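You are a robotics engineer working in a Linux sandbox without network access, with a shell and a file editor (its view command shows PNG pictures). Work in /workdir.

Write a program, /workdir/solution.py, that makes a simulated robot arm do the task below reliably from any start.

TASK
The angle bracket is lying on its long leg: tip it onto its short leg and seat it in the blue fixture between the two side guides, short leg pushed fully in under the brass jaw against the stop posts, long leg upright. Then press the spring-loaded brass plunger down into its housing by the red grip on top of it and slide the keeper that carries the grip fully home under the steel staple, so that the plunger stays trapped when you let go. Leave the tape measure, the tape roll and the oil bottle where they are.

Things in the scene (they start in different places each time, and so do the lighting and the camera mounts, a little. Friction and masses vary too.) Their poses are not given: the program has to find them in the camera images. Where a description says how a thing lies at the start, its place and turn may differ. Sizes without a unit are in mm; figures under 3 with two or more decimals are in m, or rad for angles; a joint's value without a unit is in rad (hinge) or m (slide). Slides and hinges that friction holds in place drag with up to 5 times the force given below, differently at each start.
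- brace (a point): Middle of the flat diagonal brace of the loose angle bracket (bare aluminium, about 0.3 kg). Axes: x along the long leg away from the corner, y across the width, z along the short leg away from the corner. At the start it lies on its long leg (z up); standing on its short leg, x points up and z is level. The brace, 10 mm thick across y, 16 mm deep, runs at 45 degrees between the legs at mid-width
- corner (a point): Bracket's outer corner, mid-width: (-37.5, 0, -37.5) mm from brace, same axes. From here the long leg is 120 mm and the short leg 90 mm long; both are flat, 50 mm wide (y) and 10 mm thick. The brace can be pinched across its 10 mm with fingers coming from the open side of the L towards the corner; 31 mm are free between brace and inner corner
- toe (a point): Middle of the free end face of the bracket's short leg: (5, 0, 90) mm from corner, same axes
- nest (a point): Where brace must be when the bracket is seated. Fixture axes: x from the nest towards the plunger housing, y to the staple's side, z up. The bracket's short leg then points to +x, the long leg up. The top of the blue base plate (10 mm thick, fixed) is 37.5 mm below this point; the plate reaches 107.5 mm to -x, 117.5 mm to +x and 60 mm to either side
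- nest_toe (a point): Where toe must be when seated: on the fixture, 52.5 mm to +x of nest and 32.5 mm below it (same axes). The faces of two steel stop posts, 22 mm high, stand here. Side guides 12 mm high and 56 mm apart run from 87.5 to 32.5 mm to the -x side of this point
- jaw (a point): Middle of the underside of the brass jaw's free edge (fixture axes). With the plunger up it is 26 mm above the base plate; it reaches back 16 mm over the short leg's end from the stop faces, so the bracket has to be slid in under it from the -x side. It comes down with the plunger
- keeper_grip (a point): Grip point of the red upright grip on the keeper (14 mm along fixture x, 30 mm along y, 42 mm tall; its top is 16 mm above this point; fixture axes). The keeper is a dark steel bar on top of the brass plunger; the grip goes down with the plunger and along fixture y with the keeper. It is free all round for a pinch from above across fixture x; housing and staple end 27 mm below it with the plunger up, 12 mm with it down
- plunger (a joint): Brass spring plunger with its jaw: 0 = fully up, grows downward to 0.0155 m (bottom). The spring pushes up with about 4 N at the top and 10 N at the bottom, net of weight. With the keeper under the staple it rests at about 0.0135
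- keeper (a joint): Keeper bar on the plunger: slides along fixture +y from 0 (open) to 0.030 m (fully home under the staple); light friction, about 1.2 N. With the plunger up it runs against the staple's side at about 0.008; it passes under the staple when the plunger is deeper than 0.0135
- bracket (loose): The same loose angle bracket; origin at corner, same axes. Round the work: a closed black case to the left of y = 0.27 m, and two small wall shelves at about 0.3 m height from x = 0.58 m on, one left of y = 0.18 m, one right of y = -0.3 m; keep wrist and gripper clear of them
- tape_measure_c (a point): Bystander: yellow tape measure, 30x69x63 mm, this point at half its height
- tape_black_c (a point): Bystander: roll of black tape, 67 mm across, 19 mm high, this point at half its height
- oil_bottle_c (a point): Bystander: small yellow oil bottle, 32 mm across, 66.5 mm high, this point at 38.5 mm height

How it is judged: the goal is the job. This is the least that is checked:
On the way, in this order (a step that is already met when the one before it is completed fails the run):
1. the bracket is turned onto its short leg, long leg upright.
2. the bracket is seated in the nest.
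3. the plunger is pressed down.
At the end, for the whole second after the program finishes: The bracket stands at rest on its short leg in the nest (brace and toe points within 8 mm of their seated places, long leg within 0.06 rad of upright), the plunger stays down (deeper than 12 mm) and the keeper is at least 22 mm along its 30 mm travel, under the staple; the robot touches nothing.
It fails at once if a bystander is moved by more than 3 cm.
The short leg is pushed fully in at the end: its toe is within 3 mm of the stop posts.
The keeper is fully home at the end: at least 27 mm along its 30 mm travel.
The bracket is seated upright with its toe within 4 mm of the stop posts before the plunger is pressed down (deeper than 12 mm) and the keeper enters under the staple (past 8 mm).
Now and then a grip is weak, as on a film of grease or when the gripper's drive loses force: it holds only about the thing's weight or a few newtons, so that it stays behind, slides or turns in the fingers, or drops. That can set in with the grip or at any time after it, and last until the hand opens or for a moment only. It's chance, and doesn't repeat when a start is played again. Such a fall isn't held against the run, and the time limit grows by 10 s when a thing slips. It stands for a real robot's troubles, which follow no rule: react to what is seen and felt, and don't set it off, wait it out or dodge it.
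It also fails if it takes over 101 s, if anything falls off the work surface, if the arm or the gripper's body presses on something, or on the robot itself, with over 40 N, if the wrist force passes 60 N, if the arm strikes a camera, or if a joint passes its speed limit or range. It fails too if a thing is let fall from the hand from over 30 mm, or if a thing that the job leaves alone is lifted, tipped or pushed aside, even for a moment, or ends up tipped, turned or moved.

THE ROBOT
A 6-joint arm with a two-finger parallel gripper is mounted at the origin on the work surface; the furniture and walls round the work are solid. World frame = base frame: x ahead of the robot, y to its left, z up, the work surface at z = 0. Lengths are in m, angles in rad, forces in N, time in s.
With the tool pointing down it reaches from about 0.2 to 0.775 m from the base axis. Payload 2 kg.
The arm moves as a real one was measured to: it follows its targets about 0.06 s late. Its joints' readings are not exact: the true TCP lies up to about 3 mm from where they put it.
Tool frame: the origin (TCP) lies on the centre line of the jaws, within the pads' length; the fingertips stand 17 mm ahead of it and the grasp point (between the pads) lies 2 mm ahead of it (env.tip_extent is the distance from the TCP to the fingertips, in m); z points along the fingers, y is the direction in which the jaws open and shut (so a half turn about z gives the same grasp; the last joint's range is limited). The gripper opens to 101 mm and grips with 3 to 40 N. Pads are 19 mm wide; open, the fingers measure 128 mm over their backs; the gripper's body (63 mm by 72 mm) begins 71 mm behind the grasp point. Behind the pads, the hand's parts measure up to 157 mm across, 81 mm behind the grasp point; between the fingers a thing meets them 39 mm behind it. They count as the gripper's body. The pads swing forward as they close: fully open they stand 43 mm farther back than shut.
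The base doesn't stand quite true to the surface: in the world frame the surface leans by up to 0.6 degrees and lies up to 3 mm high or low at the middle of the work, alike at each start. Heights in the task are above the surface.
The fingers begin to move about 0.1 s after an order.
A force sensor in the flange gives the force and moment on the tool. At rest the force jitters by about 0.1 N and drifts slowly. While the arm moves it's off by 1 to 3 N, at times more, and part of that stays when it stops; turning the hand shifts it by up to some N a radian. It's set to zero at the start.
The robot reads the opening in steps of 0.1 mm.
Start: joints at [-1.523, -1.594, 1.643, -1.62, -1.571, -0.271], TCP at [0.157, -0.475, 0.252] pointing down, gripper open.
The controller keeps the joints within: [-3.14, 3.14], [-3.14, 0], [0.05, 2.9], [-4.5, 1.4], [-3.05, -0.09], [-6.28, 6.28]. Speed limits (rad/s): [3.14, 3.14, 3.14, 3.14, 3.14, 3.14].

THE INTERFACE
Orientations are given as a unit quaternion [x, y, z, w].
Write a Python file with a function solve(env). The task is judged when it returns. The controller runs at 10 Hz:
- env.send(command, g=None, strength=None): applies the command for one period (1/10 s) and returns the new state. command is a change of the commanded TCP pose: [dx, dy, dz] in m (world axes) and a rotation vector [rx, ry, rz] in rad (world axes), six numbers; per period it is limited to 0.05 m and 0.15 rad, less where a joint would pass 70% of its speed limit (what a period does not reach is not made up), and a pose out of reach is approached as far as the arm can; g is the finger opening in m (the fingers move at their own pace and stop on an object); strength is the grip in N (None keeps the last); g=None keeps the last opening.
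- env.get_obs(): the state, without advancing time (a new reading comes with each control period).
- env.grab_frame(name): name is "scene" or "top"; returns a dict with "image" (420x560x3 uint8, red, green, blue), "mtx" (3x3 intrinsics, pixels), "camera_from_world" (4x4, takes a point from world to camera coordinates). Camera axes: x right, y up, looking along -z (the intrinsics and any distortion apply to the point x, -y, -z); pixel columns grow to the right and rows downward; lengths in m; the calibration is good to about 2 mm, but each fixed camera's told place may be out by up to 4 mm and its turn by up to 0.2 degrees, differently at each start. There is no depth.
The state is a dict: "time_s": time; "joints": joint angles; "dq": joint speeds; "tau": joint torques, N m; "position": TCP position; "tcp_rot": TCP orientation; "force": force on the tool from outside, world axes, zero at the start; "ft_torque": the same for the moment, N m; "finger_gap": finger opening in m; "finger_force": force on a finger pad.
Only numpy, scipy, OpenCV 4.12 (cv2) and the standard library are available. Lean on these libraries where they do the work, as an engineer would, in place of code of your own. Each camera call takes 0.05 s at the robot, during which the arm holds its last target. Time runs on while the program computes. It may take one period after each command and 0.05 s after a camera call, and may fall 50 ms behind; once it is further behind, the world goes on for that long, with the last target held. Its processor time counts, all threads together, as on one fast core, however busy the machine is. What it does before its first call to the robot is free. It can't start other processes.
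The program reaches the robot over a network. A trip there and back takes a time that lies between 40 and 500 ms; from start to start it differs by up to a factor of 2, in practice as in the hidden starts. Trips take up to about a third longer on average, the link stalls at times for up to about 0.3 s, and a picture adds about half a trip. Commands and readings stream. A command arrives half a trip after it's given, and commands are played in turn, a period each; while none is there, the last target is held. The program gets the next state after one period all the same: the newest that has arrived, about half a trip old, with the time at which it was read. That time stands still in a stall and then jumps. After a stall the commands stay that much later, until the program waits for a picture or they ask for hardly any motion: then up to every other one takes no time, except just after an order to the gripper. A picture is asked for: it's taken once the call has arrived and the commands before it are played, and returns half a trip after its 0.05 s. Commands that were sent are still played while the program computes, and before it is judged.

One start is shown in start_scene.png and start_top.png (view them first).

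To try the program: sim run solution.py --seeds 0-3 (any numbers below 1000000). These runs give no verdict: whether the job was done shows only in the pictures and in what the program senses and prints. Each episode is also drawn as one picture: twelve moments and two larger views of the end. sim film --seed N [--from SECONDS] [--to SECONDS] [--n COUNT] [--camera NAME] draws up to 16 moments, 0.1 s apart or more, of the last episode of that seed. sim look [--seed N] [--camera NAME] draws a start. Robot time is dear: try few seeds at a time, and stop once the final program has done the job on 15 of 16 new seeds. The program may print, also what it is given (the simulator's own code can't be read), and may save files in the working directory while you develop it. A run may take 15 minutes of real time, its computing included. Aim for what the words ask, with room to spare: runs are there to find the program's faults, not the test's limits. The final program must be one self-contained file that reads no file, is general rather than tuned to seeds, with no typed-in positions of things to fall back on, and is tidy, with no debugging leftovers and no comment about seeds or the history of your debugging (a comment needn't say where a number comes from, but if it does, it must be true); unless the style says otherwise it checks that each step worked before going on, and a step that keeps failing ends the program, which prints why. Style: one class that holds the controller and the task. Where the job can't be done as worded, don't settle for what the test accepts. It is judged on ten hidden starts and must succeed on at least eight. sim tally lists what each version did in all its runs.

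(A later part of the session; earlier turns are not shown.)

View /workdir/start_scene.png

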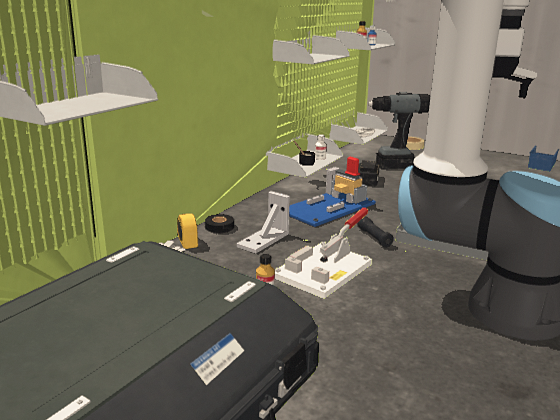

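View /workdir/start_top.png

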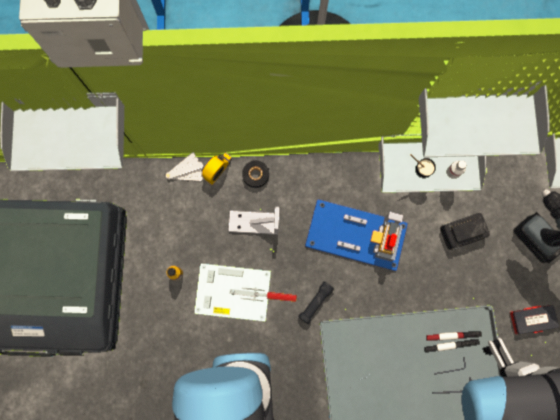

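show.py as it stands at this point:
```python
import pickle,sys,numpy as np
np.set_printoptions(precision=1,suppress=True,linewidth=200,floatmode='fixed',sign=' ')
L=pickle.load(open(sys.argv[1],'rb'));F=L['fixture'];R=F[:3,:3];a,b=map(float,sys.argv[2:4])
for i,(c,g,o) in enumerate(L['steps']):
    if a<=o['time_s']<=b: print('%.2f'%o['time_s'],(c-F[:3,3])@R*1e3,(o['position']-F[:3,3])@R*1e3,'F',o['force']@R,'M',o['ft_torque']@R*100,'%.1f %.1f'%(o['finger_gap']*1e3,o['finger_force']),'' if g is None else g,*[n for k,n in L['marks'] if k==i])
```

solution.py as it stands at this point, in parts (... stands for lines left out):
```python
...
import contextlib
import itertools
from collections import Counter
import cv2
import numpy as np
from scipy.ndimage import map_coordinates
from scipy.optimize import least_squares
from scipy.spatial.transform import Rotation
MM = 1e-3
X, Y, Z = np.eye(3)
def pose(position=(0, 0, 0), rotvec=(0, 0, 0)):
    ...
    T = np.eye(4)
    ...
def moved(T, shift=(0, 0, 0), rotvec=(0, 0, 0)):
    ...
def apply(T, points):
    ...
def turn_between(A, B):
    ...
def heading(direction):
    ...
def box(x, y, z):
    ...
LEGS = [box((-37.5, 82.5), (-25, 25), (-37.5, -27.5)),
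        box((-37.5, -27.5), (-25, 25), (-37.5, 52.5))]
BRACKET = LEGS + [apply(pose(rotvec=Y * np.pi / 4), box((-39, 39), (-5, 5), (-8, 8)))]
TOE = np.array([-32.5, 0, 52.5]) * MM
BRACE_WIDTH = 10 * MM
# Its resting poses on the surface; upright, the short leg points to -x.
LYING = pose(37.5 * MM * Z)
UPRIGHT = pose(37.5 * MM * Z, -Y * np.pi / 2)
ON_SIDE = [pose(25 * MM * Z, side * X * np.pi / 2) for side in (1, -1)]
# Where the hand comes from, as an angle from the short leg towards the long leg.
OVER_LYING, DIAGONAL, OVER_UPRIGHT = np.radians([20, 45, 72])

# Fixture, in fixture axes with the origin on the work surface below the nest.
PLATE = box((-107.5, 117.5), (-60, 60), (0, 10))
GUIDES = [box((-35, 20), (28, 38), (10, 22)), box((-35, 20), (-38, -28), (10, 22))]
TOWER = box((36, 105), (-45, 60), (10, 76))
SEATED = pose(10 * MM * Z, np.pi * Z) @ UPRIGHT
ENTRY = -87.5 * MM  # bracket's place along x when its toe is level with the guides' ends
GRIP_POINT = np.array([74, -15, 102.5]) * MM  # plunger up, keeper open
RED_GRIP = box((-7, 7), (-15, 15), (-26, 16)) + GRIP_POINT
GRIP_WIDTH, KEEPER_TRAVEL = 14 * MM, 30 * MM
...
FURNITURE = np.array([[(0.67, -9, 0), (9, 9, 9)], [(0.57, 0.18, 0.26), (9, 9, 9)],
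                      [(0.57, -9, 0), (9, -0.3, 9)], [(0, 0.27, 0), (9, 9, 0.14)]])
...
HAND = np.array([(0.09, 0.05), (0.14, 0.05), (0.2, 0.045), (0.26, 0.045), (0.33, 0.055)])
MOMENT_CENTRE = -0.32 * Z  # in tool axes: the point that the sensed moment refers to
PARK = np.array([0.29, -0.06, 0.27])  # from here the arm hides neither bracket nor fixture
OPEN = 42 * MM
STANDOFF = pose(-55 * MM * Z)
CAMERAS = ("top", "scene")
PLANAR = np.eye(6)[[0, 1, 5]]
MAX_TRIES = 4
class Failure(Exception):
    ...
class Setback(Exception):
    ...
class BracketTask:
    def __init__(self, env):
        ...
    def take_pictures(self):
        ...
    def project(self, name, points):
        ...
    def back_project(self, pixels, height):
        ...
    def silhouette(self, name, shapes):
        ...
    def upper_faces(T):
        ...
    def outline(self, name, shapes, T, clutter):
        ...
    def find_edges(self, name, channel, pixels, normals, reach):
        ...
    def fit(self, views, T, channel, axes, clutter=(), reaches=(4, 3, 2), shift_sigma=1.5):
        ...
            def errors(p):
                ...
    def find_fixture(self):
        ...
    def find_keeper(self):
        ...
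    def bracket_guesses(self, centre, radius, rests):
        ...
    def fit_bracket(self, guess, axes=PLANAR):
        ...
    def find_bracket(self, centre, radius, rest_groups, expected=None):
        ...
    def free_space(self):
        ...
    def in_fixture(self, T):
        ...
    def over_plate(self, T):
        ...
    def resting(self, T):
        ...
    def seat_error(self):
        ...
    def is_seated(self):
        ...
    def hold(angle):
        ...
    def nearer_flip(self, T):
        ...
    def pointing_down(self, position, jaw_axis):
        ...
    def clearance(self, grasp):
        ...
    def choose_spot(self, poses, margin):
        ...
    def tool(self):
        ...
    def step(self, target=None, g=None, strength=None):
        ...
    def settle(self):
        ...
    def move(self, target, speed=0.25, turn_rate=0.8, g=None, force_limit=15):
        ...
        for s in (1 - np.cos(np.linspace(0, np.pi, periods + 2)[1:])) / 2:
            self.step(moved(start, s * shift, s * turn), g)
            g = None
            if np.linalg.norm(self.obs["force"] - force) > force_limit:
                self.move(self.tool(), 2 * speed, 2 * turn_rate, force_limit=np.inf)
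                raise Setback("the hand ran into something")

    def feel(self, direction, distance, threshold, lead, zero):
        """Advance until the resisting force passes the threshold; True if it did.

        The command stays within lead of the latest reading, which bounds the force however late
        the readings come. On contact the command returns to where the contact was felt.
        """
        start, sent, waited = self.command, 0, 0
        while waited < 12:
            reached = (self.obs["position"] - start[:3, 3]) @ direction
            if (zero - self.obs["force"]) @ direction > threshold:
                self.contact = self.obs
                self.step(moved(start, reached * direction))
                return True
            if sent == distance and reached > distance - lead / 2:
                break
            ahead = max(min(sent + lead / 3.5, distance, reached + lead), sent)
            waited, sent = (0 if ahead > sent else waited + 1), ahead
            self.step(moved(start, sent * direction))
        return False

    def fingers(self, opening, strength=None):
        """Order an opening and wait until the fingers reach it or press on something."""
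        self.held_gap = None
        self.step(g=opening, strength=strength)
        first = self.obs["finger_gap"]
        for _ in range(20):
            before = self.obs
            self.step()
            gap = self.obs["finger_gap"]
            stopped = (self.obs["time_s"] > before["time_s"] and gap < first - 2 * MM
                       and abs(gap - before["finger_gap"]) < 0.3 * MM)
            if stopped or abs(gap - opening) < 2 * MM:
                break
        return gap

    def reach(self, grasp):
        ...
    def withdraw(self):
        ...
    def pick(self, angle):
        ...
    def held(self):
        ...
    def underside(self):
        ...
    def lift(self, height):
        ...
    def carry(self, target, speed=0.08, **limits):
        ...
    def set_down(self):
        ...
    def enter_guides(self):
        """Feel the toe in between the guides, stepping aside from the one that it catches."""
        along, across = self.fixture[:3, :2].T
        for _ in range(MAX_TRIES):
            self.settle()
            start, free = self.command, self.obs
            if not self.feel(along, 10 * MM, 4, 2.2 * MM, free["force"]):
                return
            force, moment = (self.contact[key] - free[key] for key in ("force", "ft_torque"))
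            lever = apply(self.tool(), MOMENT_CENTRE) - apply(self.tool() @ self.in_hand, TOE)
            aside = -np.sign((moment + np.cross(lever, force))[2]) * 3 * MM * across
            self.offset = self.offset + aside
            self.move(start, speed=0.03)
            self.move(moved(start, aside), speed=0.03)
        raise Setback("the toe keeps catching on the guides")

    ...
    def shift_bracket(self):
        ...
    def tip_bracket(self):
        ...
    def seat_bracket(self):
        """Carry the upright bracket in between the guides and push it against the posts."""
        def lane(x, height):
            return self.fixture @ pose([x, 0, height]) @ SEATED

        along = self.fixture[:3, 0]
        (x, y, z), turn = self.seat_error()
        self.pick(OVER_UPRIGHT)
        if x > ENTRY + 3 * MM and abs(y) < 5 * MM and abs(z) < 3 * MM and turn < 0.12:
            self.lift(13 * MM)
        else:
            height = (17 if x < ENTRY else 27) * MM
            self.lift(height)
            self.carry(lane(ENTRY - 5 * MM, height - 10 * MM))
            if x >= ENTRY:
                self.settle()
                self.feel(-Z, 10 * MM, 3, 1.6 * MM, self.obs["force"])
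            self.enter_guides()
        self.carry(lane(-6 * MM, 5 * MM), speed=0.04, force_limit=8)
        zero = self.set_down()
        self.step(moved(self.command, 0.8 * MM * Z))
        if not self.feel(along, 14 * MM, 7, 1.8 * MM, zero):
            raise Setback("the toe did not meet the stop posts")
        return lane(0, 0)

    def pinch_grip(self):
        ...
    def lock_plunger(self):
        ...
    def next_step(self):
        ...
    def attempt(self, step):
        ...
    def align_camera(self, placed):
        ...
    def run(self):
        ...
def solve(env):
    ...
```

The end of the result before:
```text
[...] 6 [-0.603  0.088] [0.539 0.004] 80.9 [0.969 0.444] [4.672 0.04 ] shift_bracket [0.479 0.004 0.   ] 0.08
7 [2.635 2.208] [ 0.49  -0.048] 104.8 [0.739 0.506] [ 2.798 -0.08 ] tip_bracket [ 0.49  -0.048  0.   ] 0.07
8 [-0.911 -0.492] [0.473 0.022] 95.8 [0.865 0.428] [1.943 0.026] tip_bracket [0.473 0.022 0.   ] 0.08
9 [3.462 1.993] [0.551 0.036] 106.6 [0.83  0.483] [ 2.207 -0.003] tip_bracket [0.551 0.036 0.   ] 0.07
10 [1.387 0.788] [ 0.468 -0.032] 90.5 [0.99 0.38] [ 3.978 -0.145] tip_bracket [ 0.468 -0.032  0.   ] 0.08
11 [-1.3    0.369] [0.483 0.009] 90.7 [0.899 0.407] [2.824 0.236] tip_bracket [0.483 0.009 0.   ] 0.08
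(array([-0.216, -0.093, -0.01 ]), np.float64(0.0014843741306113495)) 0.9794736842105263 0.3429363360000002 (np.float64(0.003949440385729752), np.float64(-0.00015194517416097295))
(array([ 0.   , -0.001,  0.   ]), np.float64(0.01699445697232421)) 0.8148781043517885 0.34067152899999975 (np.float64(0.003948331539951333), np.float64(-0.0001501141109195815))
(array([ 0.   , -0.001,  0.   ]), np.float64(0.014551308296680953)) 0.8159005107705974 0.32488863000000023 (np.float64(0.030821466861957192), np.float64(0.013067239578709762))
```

```bash
cd /workdir; cat > x_keeper.py <<'E'
_feel=BracketTask.feel
def feel(self,d,dist,thr,lead,zero):
    if thr==11:
        p0=self.obs['position']@d
        _feel(self,-d,.012,11,.0015,zero); a=self.contact['position']@d
        r=_feel(self,d,.04,11,.0015,zero); b=self.contact['position']@d
        print('  keeper stops relative to start',(a-p0)*1e3,(b-p0)*1e3)
        return r
    return _feel(self,d,dist,thr,lead,zero)
BracketTask.feel=feel
E
python3 mkdev.py x_keeper.py; sim run dev.py --seeds 6 --film
```

```text
seed 6: ran (4.18 s, 0.12 s of it while the program computed)
  peaks (forces smoothed over 0.04 s; joint_speed as a share of its limit): {'wrist_N': 2.12, 'joint_speed': 0.29}
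  printed:
      0.0 bracket [0.5385 0.0038 0.0375] up [0. 0. 1.] in fixture [-305.3  -75.8   37.5] [0.97 0.46 0.31] 6 offset [0. 0. 0.]
      2.5 keeper [4.7 0. ]
    run()
             ~~~~~^^
      File "/workdir/dev.py", line 658, in run
        self.attempt(step)
        ~~~~~~~~~~~~^^^^^^
      File "/workdir/dev.py", line 626, in attempt
        expected = step()
      File "/workdir/dev.py", line 521, in shift_bracket
        target = moved(lying, self.choose_spot([lying], margin=0.03))
                              ~~~~~~~~~~~~~~~~^^^^^^^^^^^^^^^^^^^^^^
      File "/workdir/dev.py", line 685, in g
        else: print('  %.1f-%.1f'%(t,self.obs['time_s']),name,r if not isinstance(r,np.ndarray) else r[:3,3])
                                                                                                     ~^^^^^^
    IndexError: too many indices for array: array is 1-dimensional, but 2 were indexed
    
    log /workdir/logs/2_1520.pk
seed 6 drawn, picture: /workdir/pics/film_16_6.png
1 run
```

```bash
cd /workdir; sed -i 's/name,r if not isinstance(r,np.ndarray) else r\[:3,3\])/name,r)/' mkdev.py; python3 mkdev.py x_keeper.py; sim run dev.py --seeds 6 --film
```

```text
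seed 6: ran (4.18 s, 0.12 s of it while the program computed)
  peaks (forces smoothed over 0.04 s; joint_speed as a share of its limit): {'wrist_N': 2.12, 'joint_speed': 0.29}
  printed:
      0.0 bracket [0.5385 0.0038 0.0375] up [0. 0. 1.] in fixture [-305.3  -75.8   37.5] [0.97 0.46 0.31] 6 offset [0. 0. 0.]
      2.5 keeper [4.7 0. ]
      2.5-2.5 choose_spot [0.4785 0.0038 0.    ]
    Traceback (most recent call last):
      File "/workdir/dev.py", line 711, in solve
        try: t.run()
             ~~~~~^^
      File "/workdir/dev.py", line 658, in run
        self.attempt(step)
        ~~~~~~~~~~~~^^^^^^
      File "/workdir/dev.py", line 626, in attempt
        expected = step()
      File "/workdir/dev.py", line 522, in shift_bracket
        self.pick(OVER_LYING)
        ~~~~~~~~~^^^^^^^^^^^^
      File "/workdir/dev.py", line 677, in g
        r=f(self,*a,**k)
      File "/workdir/dev.py", line 470, in pick
        raise Failure("the bracket lies where the hand has no room to take it")
    program.Failure: the bracket lies where the hand has no room to take it
    
    log /workdir/logs/3_1555.pk
seed 6 drawn, picture: /workdir/pics/film_17_6.png
1 run
```

```bash
cd /workdir; sed -i 's/np.radians(\[20, 45, 72\])/np.radians([10, 45, 72])/' solution.py; python3 mkdev.py x_keeper.py; sim run dev.py --seeds 6 --film
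```

```text
seed 6: ran (79.84 s, 0.47 s of it while the program computed)
  peaks (forces smoothed over 0.04 s; joint_speed as a share of its limit): {'wrist_N': 23.73, 'joint_speed': 0.53}
  printed:
      0.0 bracket [0.5385 0.0038 0.0375] up [0. 0. 1.] in fixture [-305.3  -75.8   37.5] [0.97 0.46 0.31] 6 offset [0. 0. 0.]
      2.5 keeper [4.7 0. ]
      2.5-2.5 choose_spot [0.4785 0.0038 0.    ]
      13.9 bracket [0.4789 0.0036 0.0375] up [0. 0. 1.] in fixture [-282.  -130.7   37.5] [0.88] 1 offset [0. 0. 0.]
      13.9 keeper [4.8 0.1]
      13.9-13.9 choose_spot [0.4789 0.0036 0.    ]
      29.8 bracket [0.4779 0.0014 0.0375] up [1. 0. 0.] in fixture [-279.6 -130.9   37.5] [0.98] 1 offset [0. 0. 0.]
      29.8 keeper [4.8 0.1]
      49.8 bracket [ 0.4916 -0.3067  0.0475] up [1. 0. 0.] in fixture [-0.9  1.  47.5] [0.79] 1 offset [ 0.1 -0.   0. ]
      49.8 keeper [4.7 0.1]
      49.8 keeper [4.7 0.1]
      keeper stops relative to start -0.19637442153896956 25.51689993636885
      77.3 bracket [ 0.4917 -0.3066  0.0475] up [1. 0. 0.] in fixture [-0.9  1.  47.5] [0.77 0.75 0.58] 19 offset [ 0.1 -0.   0. ]
      77.3 keeper [29.3 14.1]
    Done: the bracket is seated and the keeper is home.
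    log /workdir/logs/4_1581.pk
seed 6 drawn, picture: /workdir/pics/film_18_6.png
1 run
```

```bash
cd /workdir; python3 show.py logs/4_* 53 75.5 | awk 'NR%2==0 || /[a-z]$/'
```

View /workdir/pics/film_18_6.png

```text
53.08 [ 74.0 -10.2 165.4] [ 74.0 -10.2 165.3] F [ 0.7 -2.6 -0.0] M [-7.0 -1.0 -7.1] 42.0 0.0 
53.22 [ 74.0 -10.2 164.1] [ 74.0 -10.2 165.4] F [ 0.6 -2.7 -0.1] M [-8.4 -1.1 -5.7] 42.0 0.0  move
53.32 [ 74.0 -10.2 160.2] [ 74.0 -10.2 165.4] F [ 0.5 -2.8  0.1] M [-8.5 -0.7 -6.4] 42.0 0.0 
53.52 [ 74.0 -10.2 146.4] [ 74.0 -10.1 163.3] F [ 0.9 -2.7  1.0] M [-8.0 -3.3 -4.8] 42.0 0.0 
53.72 [ 74.0 -10.2 129.4] [ 74.0 -10.1 153.8] F [ 1.0 -2.9  1.3] M [-10.2  -4.2  -5.1] 42.0 0.0 
53.92 [ 74.0 -10.2 115.7] [ 74.0 -10.2 136.9] F [ 1.1 -2.7  0.2] M [-7.7 -2.3 -4.2] 42.0 0.0 
54.11 [ 74.0 -10.2 110.4] [ 74.0 -10.2 122.1] F [ 0.9 -2.6  0.6] M [-8.7 -3.7 -4.3] 42.0 0.0 
54.20 [ 74.0 -10.2 110.4] [ 74.0 -10.2 116.4] F [ 1.0 -2.6 -0.2] M [-8.0 -3.7 -4.4] 42.0 0.0  settle
54.33 [ 74.0 -10.2 110.4] [ 74.0 -10.2 111.6] F [ 1.0 -2.9 -0.1] M [-7.9 -2.2 -5.1] 42.0 0.0 
54.52 [ 74.0 -10.2 110.4] [ 74.0 -10.2 110.4] F [ 1.1 -2.6  0.3] M [-9.7 -4.4 -4.8] 42.0 0.0 0 pinch_grip fingers
54.72 [ 74.0 -10.2 110.4] [ 74.0 -10.2 110.4] F [ 1.0 -2.3  0.3] M [-8.2 -3.9 -5.1] 42.0 0.0 
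54.92 [ 74.0 -10.2 110.4] [ 74.0 -10.2 110.4] F [ 1.3 -2.4  0.3] M [-8.6 -4.0 -3.8] 23.3 0.0 
55.14 [ 74.0 -10.2 110.4] [ 74.1 -10.2 110.5] F [ 1.5 -2.8  1.3] M [-22.1 -15.2  -9.2] 13.9 6.3 
55.33 [ 74.0 -10.2 110.0] [ 74.1 -10.2 110.5] F [ 2.0 -2.8  1.5] M [-21.3 -15.0 -10.0] 13.9 6.3  move
55.53 [ 74.0 -10.2 106.7] [ 74.1 -10.2 110.6] F [ 1.3 -4.3  3.6] M [-62.4   0.1 -11.1] 13.0 32.7 
55.73 [ 74.0 -10.2 102.1] [ 74.1 -10.2 108.7] F [ 0.7 -4.9  5.1] M [-78.9   9.0 -12.7] 13.0 32.9 
55.88 [ 74.0 -10.2  98.9] [ 74.1 -10.1 105.5] F [ 0.7 -4.7  6.5] M [-81.4  16.0 -13.0] 13.0 33.1 
56.13 [ 74.0 -10.2  98.4] [ 74.1 -10.0 100.5] F [ 0.5 -4.9  8.0] M [-81.6  26.1 -12.7] 13.0 33.3  settle
56.33 [ 74.0 -10.2  98.4] [ 74.1 -10.0  99.0] F [ 0.6 -4.6  8.7] M [-79.6  29.0 -11.9] 13.0 33.4 
56.43 [ 74.0 -10.2  97.9] [ 74.1 -10.0  99.0] F [ 0.1 -4.5  9.0] M [-81.0  31.8 -12.8] 13.0 33.4  feel
56.52 [ 74.0 -10.2  97.4] [ 74.1 -10.0  99.0] F [ 0.1 -4.5  9.0] M [-82.4  32.1 -13.7] 13.0 33.4 
56.73 [ 74.0 -10.2  97.1] [74.1 -9.9 98.5] F [-0.0 -4.3  9.0] M [-80.2  34.9 -13.5] 13.0 33.4 
56.93 [ 74.0 -10.2  96.3] [74.1 -9.9 97.9] F [ 0.0 -4.8  9.4] M [-80.5  35.1 -12.0] 13.0 33.4 
57.14 [ 74.0 -10.2  96.0] [74.1 -9.9 97.2] F [ 0.1 -4.5  9.4] M [-80.2  38.5 -11.9] 13.0 33.5 
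57.32 [ 74.0 -10.2  95.1] [74.1 -9.9 96.8] F [ 0.0 -4.6  9.3] M [-79.9  39.8 -12.4] 13.0 33.5 
57.48 [ 74.0 -10.2  94.8] [74.1 -9.9 96.4] F [-0.0 -4.7  9.4] M [-79.8  43.4 -13.0] 13.0 33.5 
57.74 [ 74.0 -10.2  94.1] [74.1 -9.9 95.6] F [-0.2 -4.7  9.9] M [-80.3  43.5 -13.4] 13.0 33.6 
57.92 [ 74.0 -10.2  93.6] [74.1 -9.9 95.3] F [-0.3 -4.4 10.0] M [-80.4  46.1 -12.9] 13.0 33.6 
58.13 [ 74.0 -10.2  93.2] [74.2 -9.6 94.9] F [-1.1 -4.7 15.2] M [-80.8  76.3 -11.9] 13.0 34.3 
58.33 [ 74.0 -10.2  94.5] [74.2 -9.4 94.8] F [-2.1 -4.7 18.3] M [-81.3 101.4 -13.5] 13.0 34.8 
58.42 [ 74.0 -10.6  94.5] [74.2 -9.4 94.9] F [-0.8 -2.0 11.5] M [  5.7  65.6 -14.0] 13.0 33.9  feel
58.53 [ 74.0 -10.9  94.5] [74.2 -9.4 95.8] F [-0.4 -1.4  9.8] M [ 32.9  52.2 -13.1] 13.0 33.6 
58.72 [ 74.0 -10.9  94.5] [74.2 -9.8 95.5] F [ 0.3 -0.5  9.5] M [ 62.0  40.6 -12.9] 13.0 33.6 
58.94 [ 74.0 -11.5  94.5] [ 74.2 -10.1  95.5] F [-0.1 -0.8  9.5] M [ 62.1  41.9 -14.1] 13.0 33.6 
59.08 [ 74.0 -11.6  94.5] [ 74.1 -10.3  95.5] F [-0.1 -0.1  9.7] M [ 64.3  42.5 -13.4] 13.0 33.6 
59.33 [ 74.0 -12.2  94.5] [ 74.1 -10.8  95.5] F [-0.0 -0.1  9.5] M [ 63.6  44.6 -13.9] 13.0 33.6 
59.52 [ 74.0 -12.3  94.5] [ 74.1 -11.0  95.5] F [-0.0 -0.0  9.3] M [ 65.6  44.9 -12.7] 13.0 33.6 
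59.74 [ 74.0 -12.9  94.5] [ 74.1 -11.5  95.5] F [ 0.1 -0.2  9.4] M [ 63.7  44.9 -12.7] 13.0 33.6 
59.92 [ 74.0 -13.0  94.5] [ 74.1 -11.7  95.5] F [-0.1  0.2  9.6] M [ 65.6  44.3 -11.6] 13.0 33.6 
60.10 [ 74.0 -13.5  94.5] [ 74.2 -12.1  95.5] F [-0.1  0.3  9.6] M [ 65.0  46.0 -11.3] 13.0 33.6 
60.33 [ 74.0 -13.7  94.5] [ 74.1 -12.5  95.5] F [-0.4  0.3  9.4] M [ 65.1  45.9 -12.5] 13.0 33.6 
60.53 [ 74.0 -14.2  94.5] [ 74.1 -12.8  95.5] F [-0.4  0.5  9.4] M [ 65.5  46.1 -12.2] 13.0 33.6 
60.71 [ 74.0 -14.5  94.5] [ 74.1 -13.1  95.5] F [-0.3  0.0  9.4] M [ 64.6  45.8 -12.3] 13.0 33.6 
60.91 [ 74.0 -14.9  94.5] [ 74.1 -13.5  95.5] F [-0.5  0.1  9.5] M [ 65.1  46.8 -12.6] 13.0 33.6 
61.14 [ 74.0 -15.1  94.5] [ 74.1 -13.8  95.5] F [-0.4  0.4  9.3] M [ 65.6  46.3 -11.8] 13.0 33.6 
61.33 [ 74.0 -15.5  94.5] [ 74.1 -14.2  95.5] F [-0.3  0.4  9.6] M [ 64.3  46.8 -11.0] 13.0 33.6 
61.52 [ 74.0 -15.8  94.5] [ 74.1 -14.5  95.5] F [-0.2  0.0  9.5] M [ 65.0  46.3 -12.0] 13.0 33.6 
61.73 [ 74.0 -16.1  94.5] [ 74.1 -14.8  95.5] F [-0.4  0.6  9.4] M [ 89.7  48.3 -12.3] 13.0 33.6 
61.92 [ 74.0 -16.4  94.5] [ 74.1 -14.9  95.6] F [-0.4  2.6  9.4] M [150.9  47.4 -12.4] 13.0 33.7 
62.10 [ 74.0 -16.5  94.5] [ 74.1 -15.0  95.7] F [-0.3  3.9  9.4] M [191.3  48.1 -13.5] 13.0 33.7 
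62.34 [ 74.0 -16.5  94.5] [ 74.1 -15.0  95.8] F [-0.2  4.2  9.2] M [217.2  49.3 -13.1] 13.0 33.7 
62.53 [ 74.0 -16.6  94.5] [ 74.1 -15.1  95.8] F [-0.3  5.1  9.3] M [229.6  47.3 -11.8] 13.0 33.7 
62.73 [ 74.0 -16.6  94.5] [ 74.1 -15.1  95.8] F [-0.5  5.3  9.1] M [238.4  47.8 -13.1] 13.0 33.7 
62.92 [ 74.0 -16.6  94.5] [ 74.1 -15.1  95.8] F [-0.3  5.5  9.1] M [243.2  48.2 -11.8] 13.0 33.7 
63.13 [ 74.0 -16.6  94.5] [ 74.1 -15.1  95.8] F [-0.5  5.5  9.3] M [245.9  48.1 -12.9] 13.0 33.7 
63.33 [ 74.0 -16.6  94.5] [ 74.1 -15.1  95.8] F [-0.3  5.7  8.8] M [247.1  49.0 -12.2] 13.0 33.7 
63.52 [ 74.0 -16.6  94.5] [ 74.1 -15.1  95.8] F [-0.5  5.6  9.0] M [250.4  48.6 -11.0] 13.0 33.7 
63.74 [ 74.0 -16.6  94.5] [ 74.1 -15.1  95.8] F [-0.3  5.9  9.0] M [250.0  48.4 -11.8] 13.0 33.7 
63.92 [ 74.0 -16.6  94.5] [ 74.1 -15.1  95.8] F [-0.1  5.6  9.3] M [249.5  47.9 -11.2] 13.0 33.7 
64.12 [ 74.0 -16.6  94.5] [ 74.1 -15.1  95.8] F [-0.1  5.7  8.9] M [249.6  48.5 -11.3] 13.0 33.7 
64.33 [ 74.0 -16.6  94.5] [ 74.1 -15.1  95.8] F [-0.2  5.9  8.8] M [251.3  47.8 -12.6] 13.0 33.7 
64.53 [ 74.0 -16.6  94.5] [ 74.1 -15.1  95.8] F [-0.4  6.0  9.1] M [250.3  48.1 -11.8] 13.0 33.7 
64.73 [ 74.0 -16.6  94.5] [ 74.1 -15.1  95.8] F [-0.5  5.6  9.1] M [250.7  47.7 -12.1] 13.0 33.7 
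64.94 [ 74.0 -16.6  94.5] [ 74.1 -15.1  95.8] F [-0.0  5.6  8.7] M [250.8  47.3 -12.2] 13.0 33.7 
65.09 [ 74.0 -16.6  94.5] [ 74.1 -15.1  95.8] F [-0.3  5.5  9.1] M [250.3  48.5 -12.2] 13.0 33.7 
65.34 [ 74.0 -16.6  94.5] [ 74.1 -15.1  95.8] F [-0.5  5.7  8.9] M [249.5  48.4 -12.1] 13.0 33.7 
65.52 [ 74.0 -16.6  94.5] [ 74.1 -15.1  95.8] F [-0.2  5.5  9.2] M [250.6  48.2 -11.6] 13.0 33.7 
65.73 [ 74.0 -16.6  94.5] [ 74.1 -15.1  95.8] F [-0.4  5.8  9.2] M [249.8  48.4 -12.8] 13.0 33.7 
65.82 [ 74.0 -16.2  94.5] [ 74.1 -15.1  95.8] F [-0.2  5.7  9.0] M [250.8  47.9 -13.0] 13.0 33.7  feel
65.94 [ 74.0 -15.8  94.5] [ 74.1 -15.1  95.8] F [-0.5  5.5  9.4] M [250.4  48.4 -13.1] 13.0 33.7 
66.11 [ 74.0 -14.9  94.5] [ 74.1 -14.9  95.7] F [-0.4  3.0  9.2] M [169.0  58.4 -13.2] 13.0 33.7 
66.31 [ 74.0 -14.1  94.5] [ 74.1 -14.6  95.4] F [-0.6 -1.6  9.5] M [ 14.6  59.4 -12.1] 13.0 33.6 
66.52 [ 74.0 -13.2  94.5] [ 74.1 -14.2  95.2] F [-0.7 -4.5  9.5] M [-78.8  57.8 -13.8] 13.0 33.7 
66.72 [ 74.0 -12.4  94.5] [ 74.1 -13.5  95.2] F [-0.6 -4.7  9.7] M [-80.3  57.8 -12.7] 13.0 33.7 
66.93 [ 74.0 -11.6  94.5] [ 74.1 -12.6  95.2] F [-0.8 -4.4  9.6] M [-80.4  56.7 -12.4] 13.0 33.7 
67.12 [ 74.0 -10.7  94.5] [ 74.1 -11.8  95.2] F [-0.6 -4.6  9.5] M [-81.1  57.5 -12.2] 13.0 33.7 
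67.32 [74.0 -9.9 94.5] [ 74.1 -11.1  95.2] F [-0.5 -4.4  9.8] M [-81.1  56.6 -12.4] 13.0 33.7 
67.49 [74.0 -9.3 94.5] [ 74.1 -10.3  95.2] F [-0.8 -4.5  9.9] M [-80.9  57.2 -13.7] 13.0 33.7 
67.68 [74.0 -8.4 94.5] [74.1 -9.5 95.2] F [-0.5 -4.6  9.2] M [-80.9  57.1 -13.4] 13.0 33.7 
67.92 [74.0 -7.6 94.5] [74.1 -8.7 95.2] F [-0.9 -4.9 10.0] M [-81.6  54.7 -15.2] 13.0 33.7 
68.14 [74.0 -6.8 94.5] [74.1 -7.8 95.2] F [-1.0 -5.0 10.1] M [-83.4  53.5 -14.5] 13.0 33.7 
68.31 [74.0 -6.0 94.5] [74.1 -7.1 95.2] F [-0.9 -5.0  9.9] M [-82.7  52.9 -14.7] 13.0 33.7 
68.51 [74.0 -5.2 94.5] [74.1 -6.3 95.2] F [-0.7 -5.1  9.4] M [-81.6  53.2 -14.5] 13.0 33.7 
68.73 [74.0 -4.8 94.5] [74.1 -5.4 95.2] F [-0.3 -5.1  9.6] M [-82.9  51.7 -15.9] 13.0 33.6 
68.93 [74.0 -3.9 94.5] [74.1 -5.0 95.3] F [-0.6 -5.1  9.6] M [-83.6  51.1 -15.4] 13.0 33.6 
69.14 [74.0 -3.1 94.5] [74.1 -4.1 95.2] F [-0.5 -5.4  9.7] M [-83.4  52.0 -15.0] 13.0 33.6 
69.26 [74.0 -2.4 94.5] [74.1 -3.6 95.3] F [ 0.0 -4.9  9.4] M [-82.0  51.9 -14.1] 13.0 33.6 
69.49 [74.0 -1.7 94.5] [74.1 -2.6 95.3] F [-0.5 -4.9  9.6] M [-82.0  49.5 -14.5] 13.0 33.6 
69.72 [74.0 -0.8 94.5] [74.1 -1.9 95.3] F [-0.5 -5.2  9.5] M [-82.0  48.5 -16.1] 13.0 33.6 
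69.93 [74.0 -0.0 94.5] [74.1 -1.0 95.3] F [-0.3 -5.0  9.7] M [-82.9  48.2 -14.3] 13.0 33.6 
70.12 [ 74.0   0.8  94.5] [74.1 -0.2 95.3] F [-0.3 -5.0 10.0] M [-83.3  47.3 -13.6] 13.0 33.6 
70.33 [ 74.0   1.6  94.5] [ 74.1   0.6  95.3] F [-0.0 -4.9 10.0] M [-83.1  45.6 -13.6] 13.0 33.6 
70.53 [ 74.0   2.5  94.5] [ 74.1   1.5  95.3] F [-0.3 -5.0  9.8] M [-83.2  44.9 -13.6] 13.0 33.6 
70.74 [ 74.0   3.3  94.5] [ 74.1   2.3  95.3] F [-0.1 -5.3 10.1] M [-83.8  44.8 -14.5] 13.0 33.6 
70.90 [ 74.0   4.0  94.5] [ 74.1   3.0  95.3] F [ 0.3 -5.2  9.7] M [-84.1  43.4 -15.2] 13.0 33.6 
71.12 [ 74.0   4.9  94.5] [ 74.1   3.9  95.3] F [ 0.1 -5.0  9.6] M [-83.0  43.4 -13.9] 13.0 33.6 
71.33 [ 74.0   5.7  94.5] [ 74.1   4.7  95.3] F [-0.0 -5.1  9.8] M [-82.8  43.0 -14.0] 13.0 33.6 
71.52 [ 74.0   6.5  94.5] [ 74.1   5.5  95.3] F [-0.5 -5.1  9.7] M [-83.2  42.7 -14.7] 13.0 33.6 
71.73 [ 74.0   7.4  94.5] [ 74.1   6.4  95.3] F [-0.1 -4.8  9.8] M [-83.5  42.4 -13.7] 13.0 33.6 
71.94 [ 74.0   8.1  94.5] [ 74.1   7.2  95.3] F [ 0.1 -4.6  9.6] M [-82.8  41.4 -12.1] 13.0 33.6 
72.11 [ 74.0   9.0  94.5] [ 74.1   7.9  95.3] F [ 0.1 -4.7  9.8] M [-81.7  41.2 -14.3] 13.0 33.6 
72.33 [ 74.0   9.8  94.5] [ 74.1   8.8  95.3] F [-0.1 -4.7  9.6] M [-82.2  40.7 -14.0] 13.0 33.6 
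72.53 [ 74.0  10.7  94.5] [ 74.1   9.6  95.3] F [-0.2 -4.7  9.6] M [-83.0  39.3 -14.7] 13.0 33.6 
72.72 [ 74.0  11.4  94.5] [ 74.2  10.4  95.3] F [-0.3 -5.0 10.0] M [-83.3  40.1 -14.8] 13.0 33.6 
72.91 [ 74.0  12.2  94.5] [ 74.2  11.2  95.3] F [-0.1 -5.0  9.6] M [-85.0  38.4 -14.5] 13.0 33.6 
73.13 [ 74.0  13.1  94.5] [ 74.2  12.1  95.3] F [-0.5 -4.7  9.6] M [-83.1  37.9 -14.9] 13.0 33.6 
73.34 [ 74.0  13.9  94.5] [ 74.2  12.9  95.3] F [ 0.0 -5.1  9.8] M [-84.3  38.1 -15.0] 13.0 33.6 
73.48 [ 74.0  14.7  94.5] [ 74.2  13.5  95.3] F [-0.0 -4.9  9.6] M [-84.6  37.2 -15.0] 13.0 33.6 
73.72 [ 74.0  15.4  94.5] [ 74.2  14.5  95.3] F [-0.0 -4.9  9.9] M [-84.3  34.9 -14.2] 13.0 33.6 
73.92 [ 74.0  16.3  94.5] [ 74.2  15.2  95.3] F [ 0.0 -5.2  9.8] M [-85.6  35.0 -15.1] 13.0 33.6 
74.12 [ 74.0  17.1  94.5] [ 74.2  15.7  95.2] F [ 0.0 -8.1  9.7] M [-191.2   35.8  -13.7] 13.0 33.6 
74.33 [ 74.0  17.4  94.5] [ 74.2  16.1  95.1] F [ -1.0 -14.9  14.3] M [-407.1   64.3  -14.9] 13.0 34.1 
74.52 [ 74.0  16.1  94.5] [ 74.2  16.3  95.1] F [ -1.3 -18.5  16.2] M [-525.8   80.4  -15.5] 13.0 34.4 0.042 withdraw fingers
74.72 [ 74.0  16.1  94.5] [ 74.2  16.0  95.1] F [  0.1 -12.1  11.9] M [-316.3   41.7  -13.4] 13.0 34.0 
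74.93 [ 74.0  16.1  94.5] [ 74.0  16.1  94.6] F [ 1.3 -2.4 -0.2] M [-7.6 -1.5 -5.0] 27.5 0.0 
75.10 [ 74.0  16.1  98.2] [ 74.0  16.1  94.5] F [ 0.9 -2.5  0.0] M [-6.7 -2.9 -4.9] 42.0 0.0  move
75.33 [  74.0   16.1  122.0] [ 74.0  16.1  94.5] F [ 1.1 -2.6 -0.6] M [-6.6 -2.9 -4.7] 42.0 0.0
```

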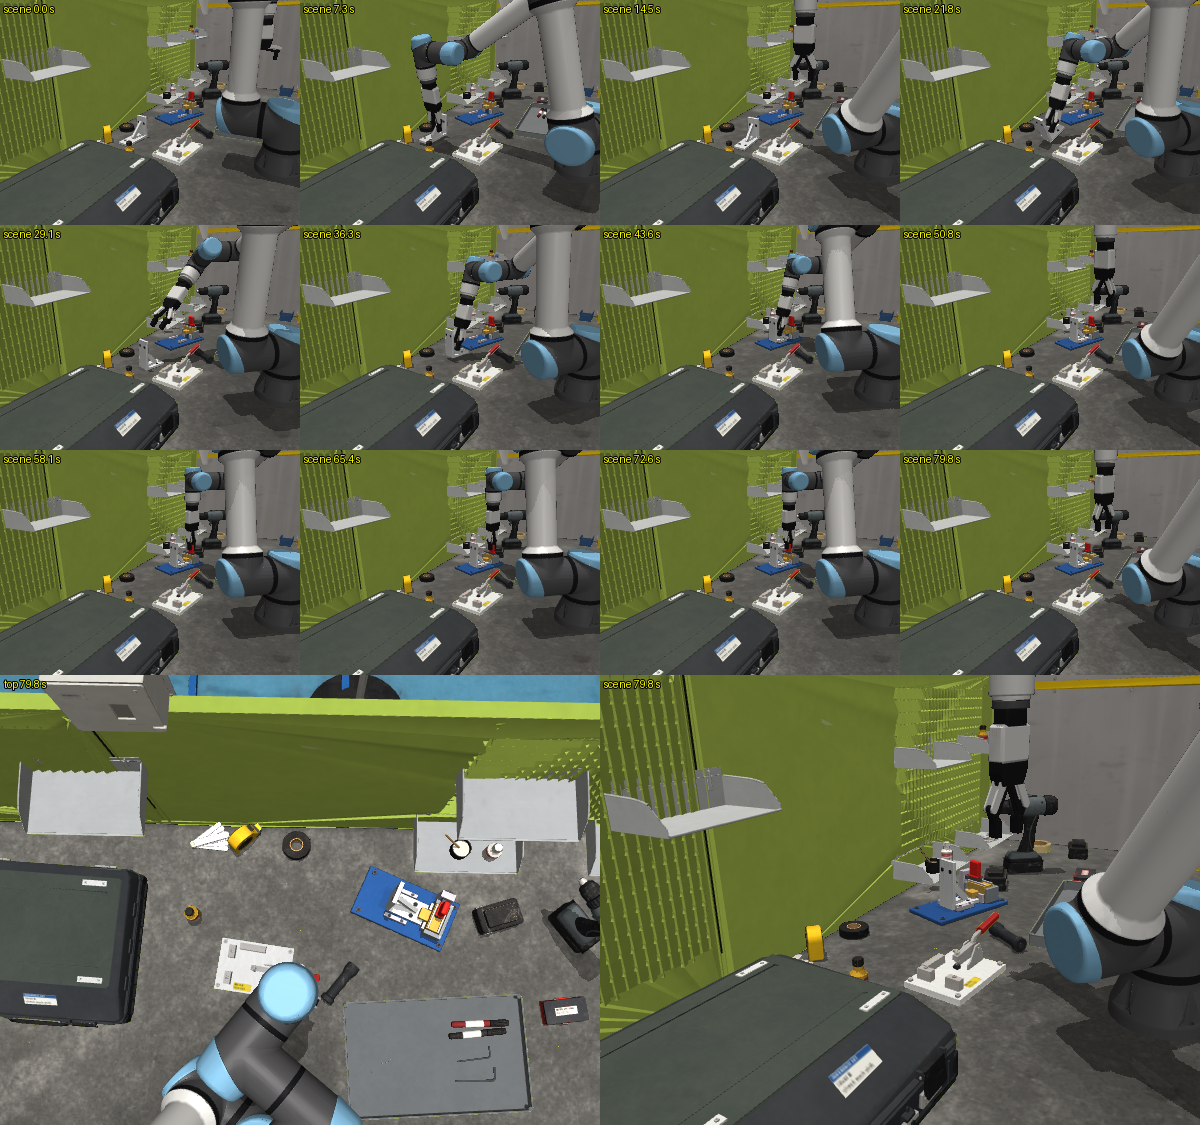

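```bash
cd /workdir; python3 - <<'E'
s=open('solution.py').read()
a=s.index("    def feel(");b=s.index("    def fingers(")
s=s[:a]+'''    def feel(self, direction, distance, threshold, lead, zero):
        """Advance until the hand is resisted; returns the reading there, or None if it never is.

        The command stays within lead of the latest reading, which bounds the force however late
        the readings come. On contact the command returns to where the contact was felt.
        """
        start, sent, stuck = self.command, 0, 0
        while True:
            reading = self.obs
            reached = (reading["position"] - start[:3, 3]) @ direction
            if (zero - reading["force"]) @ direction > threshold or stuck > 12:
                self.step(moved(start, reached * direction))
                return reading
            if sent >= distance and reached > distance - lead / 2:
                return None
            advance = np.clip(min(distance, reached + lead) - sent, 0, lead / 3.5)
            sent, stuck = sent + advance, 0 if advance > 0.05 * MM else stuck + 1
            self.step(moved(start, sent * direction))

'''+s[b:]
s=s.replace("if sent >= distance and","if np.isclose(sent, distance) and")
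s=s.replace('''            if not self.feel(along, 10 * MM, 4, 2.2 * MM, free["force"]):
                return
            force, moment = (self.contact[key]''','''            caught = self.feel(along, 10 * MM, 4, 2.2 * MM, free["force"])
            if not caught:
                return
            force, moment = (caught[key]''')
s=s.replace("14 * MM, 7, 1.8 * MM","14 * MM, 7, 2.2 * MM")
open('solution.py','w').write(s)
E
python3 mkdev.py; sim run dev.py --seeds 0-5 | grep -v choose_spot
```

```text
seed 0: ran (54.04 s, 0.12 s of it while the program computed)
  peaks (forces smoothed over 0.04 s; joint_speed as a share of its limit): {'wrist_N': 39.18, 'joint_speed': 0.52}
  printed:
      0.0 bracket [0.4999 0.0355 0.0375] up [0. 0. 1.] in fixture [-304.3 -121.2   37.5] [0.88 0.47 0.45] 6 offset [0. 0. 0.]
      2.5 keeper [ 3.8 -0. ]
      17.3 bracket [0.5008 0.0347 0.0375] up [1. 0. 0.] in fixture [-304.  -120.1   37.5] [0.99] 1 offset [0. 0. 0.]
      17.3 keeper [ 3.8 -0. ]
      36.9 bracket [ 0.4586 -0.2882  0.0475] up [1. 0. 0.] in fixture [-1.2 -0.3 47.5] [0.79] 1 offset [-1.   0.5  0. ]
      36.9 keeper [3.8 0. ]
      36.9 keeper [3.8 0. ]
      52.0 bracket [ 0.4585 -0.2881  0.0475] up [1. 0. 0.] in fixture [-1.2 -0.3 47.5] [0.78] 1 offset [-1.   0.5  0. ]
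      52.0 keeper [30.9 13.4]
    Done: the bracket is seated and the keeper is home.
    log /workdir/logs/5_1644.pk
seed 1: ran (53.88 s, 0.75 s of it while the program computed)
  peaks (forces smoothed over 0.04 s; joint_speed as a share of its limit): {'wrist_N': 20.6, 'joint_speed': 0.5}
  printed:
      0.0 bracket [ 0.4688 -0.0379  0.0375] up [0. 0. 1.] in fixture [-253.7  -27.9   37.5] [0.98 0.41 0.39] 6 offset [0. 0. 0.]
      2.7 keeper [2.2 0.2]
      14.2 bracket [ 0.465  -0.0374  0.0375] up [0. 0. 1.] in fixture [-253.7  -31.6   37.5] [0.95] 1 offset [0. 0. 0.]
      14.2 keeper [2.1 0.2]
      30.2 bracket [ 0.4603 -0.0334  0.0375] up [1. 0. 0.] in fixture [-257.   -36.9   37.5] [0.96] 1 offset [0. 0. 0.]
      30.2 keeper [2.2 0.3]
      50.9 bracket [ 0.4552 -0.2879  0.0495] up [0.9988 0.0078 0.0489] in fixture [-4.1 -8.2 49.5] [0.79 0.79 0.76] 31 offset [ 5.2 -0.7  0. ]
      50.9 keeper [2.1 0.3]
    Traceback (most recent call last):
      File "/workdir/dev.py", line 701, in solve
        try: t.run()
             ~~~~~^^
      File "/workdir/dev.py", line 658, in run
        self.attempt(step)
        ~~~~~~~~~~~~^^^^^^
      File "/workdir/dev.py", line 626, in attempt
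        expected = step()
      File "/workdir/dev.py", line 548, in seat_bracket
        self.pick(OVER_UPRIGHT)
        ~~~~~~~~~^^^^^^^^^^^^^^
      File "/workdir/dev.py", line 677, in g
        r=f(self,*a,**k)
      File "/workdir/dev.py", line 469, in pick
        raise Failure("the bracket lies where the hand has no room to take it")
    program.Failure: the bracket lies where the hand has no room to take it
    
    log /workdir/logs/6_1648.pk
seed 2: ran (64.63 s, 0.12 s of it while the program computed)
  peaks (forces smoothed over 0.04 s; joint_speed as a share of its limit): {'wrist_N': 36.43, 'joint_speed': 0.5}
  printed:
      0.0 bracket [ 0.5366 -0.0305  0.0375] up [0. 0. 1.] in fixture [-272.3  -74.9   37.5] [0.91 0.4  0.39] 6 offset [0. 0. 0.]
      2.5 keeper [ 3.  -0.2]
      13.7 bracket [ 0.4795 -0.031   0.0375] up [0. 0. 1.] in fixture [-240.1 -122.1   37.5] [0.88] 1 offset [0. 0. 0.]
      13.7 keeper [ 3.  -0.2]
      28.9 bracket [ 0.4807 -0.0303  0.0375] up [1. 0. 0.] in fixture [-241.4 -121.5   37.5] [0.98] 1 offset [0. 0. 0.]
      28.9 keeper [ 3.  -0.2]
      47.6 bracket [ 0.448  -0.298   0.0475] up [1. 0. 0.] in fixture [-0.8  0.3 47.5] [0.8] 1 offset [-0.5  0.3  0. ]
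      47.6 keeper [ 3.  -0.2]
      47.6 keeper [ 3.  -0.2]
      62.5 bracket [ 0.448  -0.298   0.0475] up [1. 0. 0.] in fixture [-0.7  0.3 47.5] [0.77] 1 offset [-0.5  0.3  0. ]
      62.5 keeper [30.5 13.2]
    Done: the bracket is seated and the keeper is home.
    log /workdir/logs/7_1647.pk
seed 3: ran (65.57 s, 1.36 s of it while the program computed)
  peaks (forces smoothed over 0.04 s; joint_speed as a share of its limit): {'wrist_N': 37.16, 'joint_speed': 0.59}
  printed:
      0.0 bracket [0.4577 0.0146 0.0375] up [0. 0. 1.] in fixture [-298.5 -123.7   37.5] [0.92 0.42 0.38] 6 offset [0. 0. 0.]
      2.4 keeper [4.4 0.3]
      12.4 bracket [0.4667 0.0141 0.0375] up [0. 0. 1.] in fixture [-301.1 -115.1   37.5] [0.88] 1 offset [0. 0. 0.]
      12.4 keeper [4.4 0.3]
      28.6 bracket [0.4644 0.01   0.0375] up [1. 0. 0.] in fixture [-296.4 -115.9   37.5] [0.76] 1 offset [0. 0. 0.]
      28.6 keeper [4.4 0.3]
      47.1 bracket [ 0.4778 -0.3078  0.0475] up [1. 0. 0.] in fixture [-0.7  1.2 47.5] [0.72 0.72 0.72] 31 offset [ 0.8 -0.3  0. ]
      47.1 keeper [4.4 0.3]
      47.1 keeper [4.4 0.3]
      62.9 bracket [ 0.4778 -0.3078  0.0475] up [1. 0. 0.] in fixture [-0.6  1.2 47.5] [0.74 0.74 0.7 ] 31 offset [ 0.8 -0.3  0. ]
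      62.9 keeper [31.  13.7]
    Done: the bracket is seated and the keeper is home.
    log /workdir/logs/8_1649.pk
seed 4: ran (82.82 s, 1.04 s of it while the program computed)
  peaks (forces smoothed over 0.04 s; joint_speed as a share of its limit): {'wrist_N': 33.75, 'joint_speed': 0.5}
  printed:
      0.0 bracket [ 0.4565 -0.0484  0.0375] up [0. 0. 1.] in fixture [-219.4  -77.9   37.5] [0.98 0.41 0.25] 6 offset [0. 0. 0.]
      2.5 keeper [4.7 0.4]
      10.6 bracket [ 0.4509 -0.0472  0.0375] up [0. 0. 1.] in fixture [-219.2  -83.6   37.5] [0.93] 1 offset [0. 0. 0.]
      10.6 keeper [2.3 0.4]
    tip_bracket: it slipped out of the fingers
      20.9 bracket [ 0.4424 -0.0642  0.0375] up [0. 0. 1.] in fixture [-200.6  -87.7   37.5] [0.98 0.86 0.83] 18 offset [0. 0. 0.]
      20.9 keeper [2.2 0.4]
      31.6 bracket [ 0.4467 -0.0631  0.0375] up [0. 0. 1.] in fixture [-202.8  -83.8   37.5] [0.89] 1 offset [0. 0. 0.]
      31.6 keeper [2.3 0.4]
      47.0 bracket [ 0.44   -0.0623  0.0375] up [1. 0. 0.] in fixture [-201.9  -90.5   37.5] [0.98] 1 offset [0. 0. 0.]
      47.0 keeper [2.3 0.4]
      65.0 bracket [ 0.4783 -0.2802  0.0475] up [1. 0. 0.] in fixture [ 0.  -0.1 47.5] [0.74 0.74 0.72] 31 offset [ 6.5 -1.6  0. ]
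      65.0 keeper [2.2 0.4]
      65.0 keeper [2.2 0.4]
      80.8 bracket [ 0.4781 -0.2801  0.0475] up [1. 0. 0.] in fixture [-0.  -0.3 47.5] [0.76] 1 offset [ 6.5 -1.6  0. ]
      80.8 keeper [31.3 13.6]
    Done: the bracket is seated and the keeper is home.
    log /workdir/logs/10_1678.pk
seed 5: ran (58.76 s, 1.68 s of it while the program computed)
  peaks (forces smoothed over 0.04 s; joint_speed as a share of its limit): {'wrist_N': 35.23, 'joint_speed': 0.51}
  printed:
      0.0 bracket [ 0.4931 -0.0159  0.0375] up [0. 0. 1.] in fixture [-215.9    0.9   37.5] [0.78 0.56 0.31] 6 offset [0. 0. 0.]
      2.8 keeper [4.8 0.2]
      18.2 bracket [ 0.4901 -0.0168  0.0375] up [1. 0. 0.] in fixture [-214.7   -2.1   37.5] [0.71 0.71 0.67] 19 offset [0. 0. 0.]
      18.2 keeper [4.7 0.2]
      38.1 bracket [ 0.4713 -0.2298  0.0475] up [1. 0. 0.] in fixture [-0.9  0.2 47.5] [0.74 0.74 0.73] 31 offset [ 2.9 -0.3  0. ]
      38.1 keeper [4.7 0.2]
      38.1 keeper [4.7 0.2]
      55.7 bracket [ 0.4711 -0.2299  0.0475] up [1. 0. 0.] in fixture [-0.8 -0.  47.5] [0.74 0.73 0.73] 31 offset [ 2.9 -0.3  0. ]
      55.7 keeper [31.2 13.4]
    Done: the bracket is seated and the keeper is home.
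    log /workdir/logs/9_1686.pk
seed 0 drawn, picture: /workdir/pics/film_24_0.png
seed 1 drawn, picture: /workdir/pics/film_24_1.png
seed 2 drawn, picture: /workdir/pics/film_24_2.png
seed 3 drawn, picture: /workdir/pics/film_24_3.png
seed 4 drawn, picture: /workdir/pics/film_24_4.png
seed 5 drawn, picture: /workdir/pics/film_24_5.png
6 run
```

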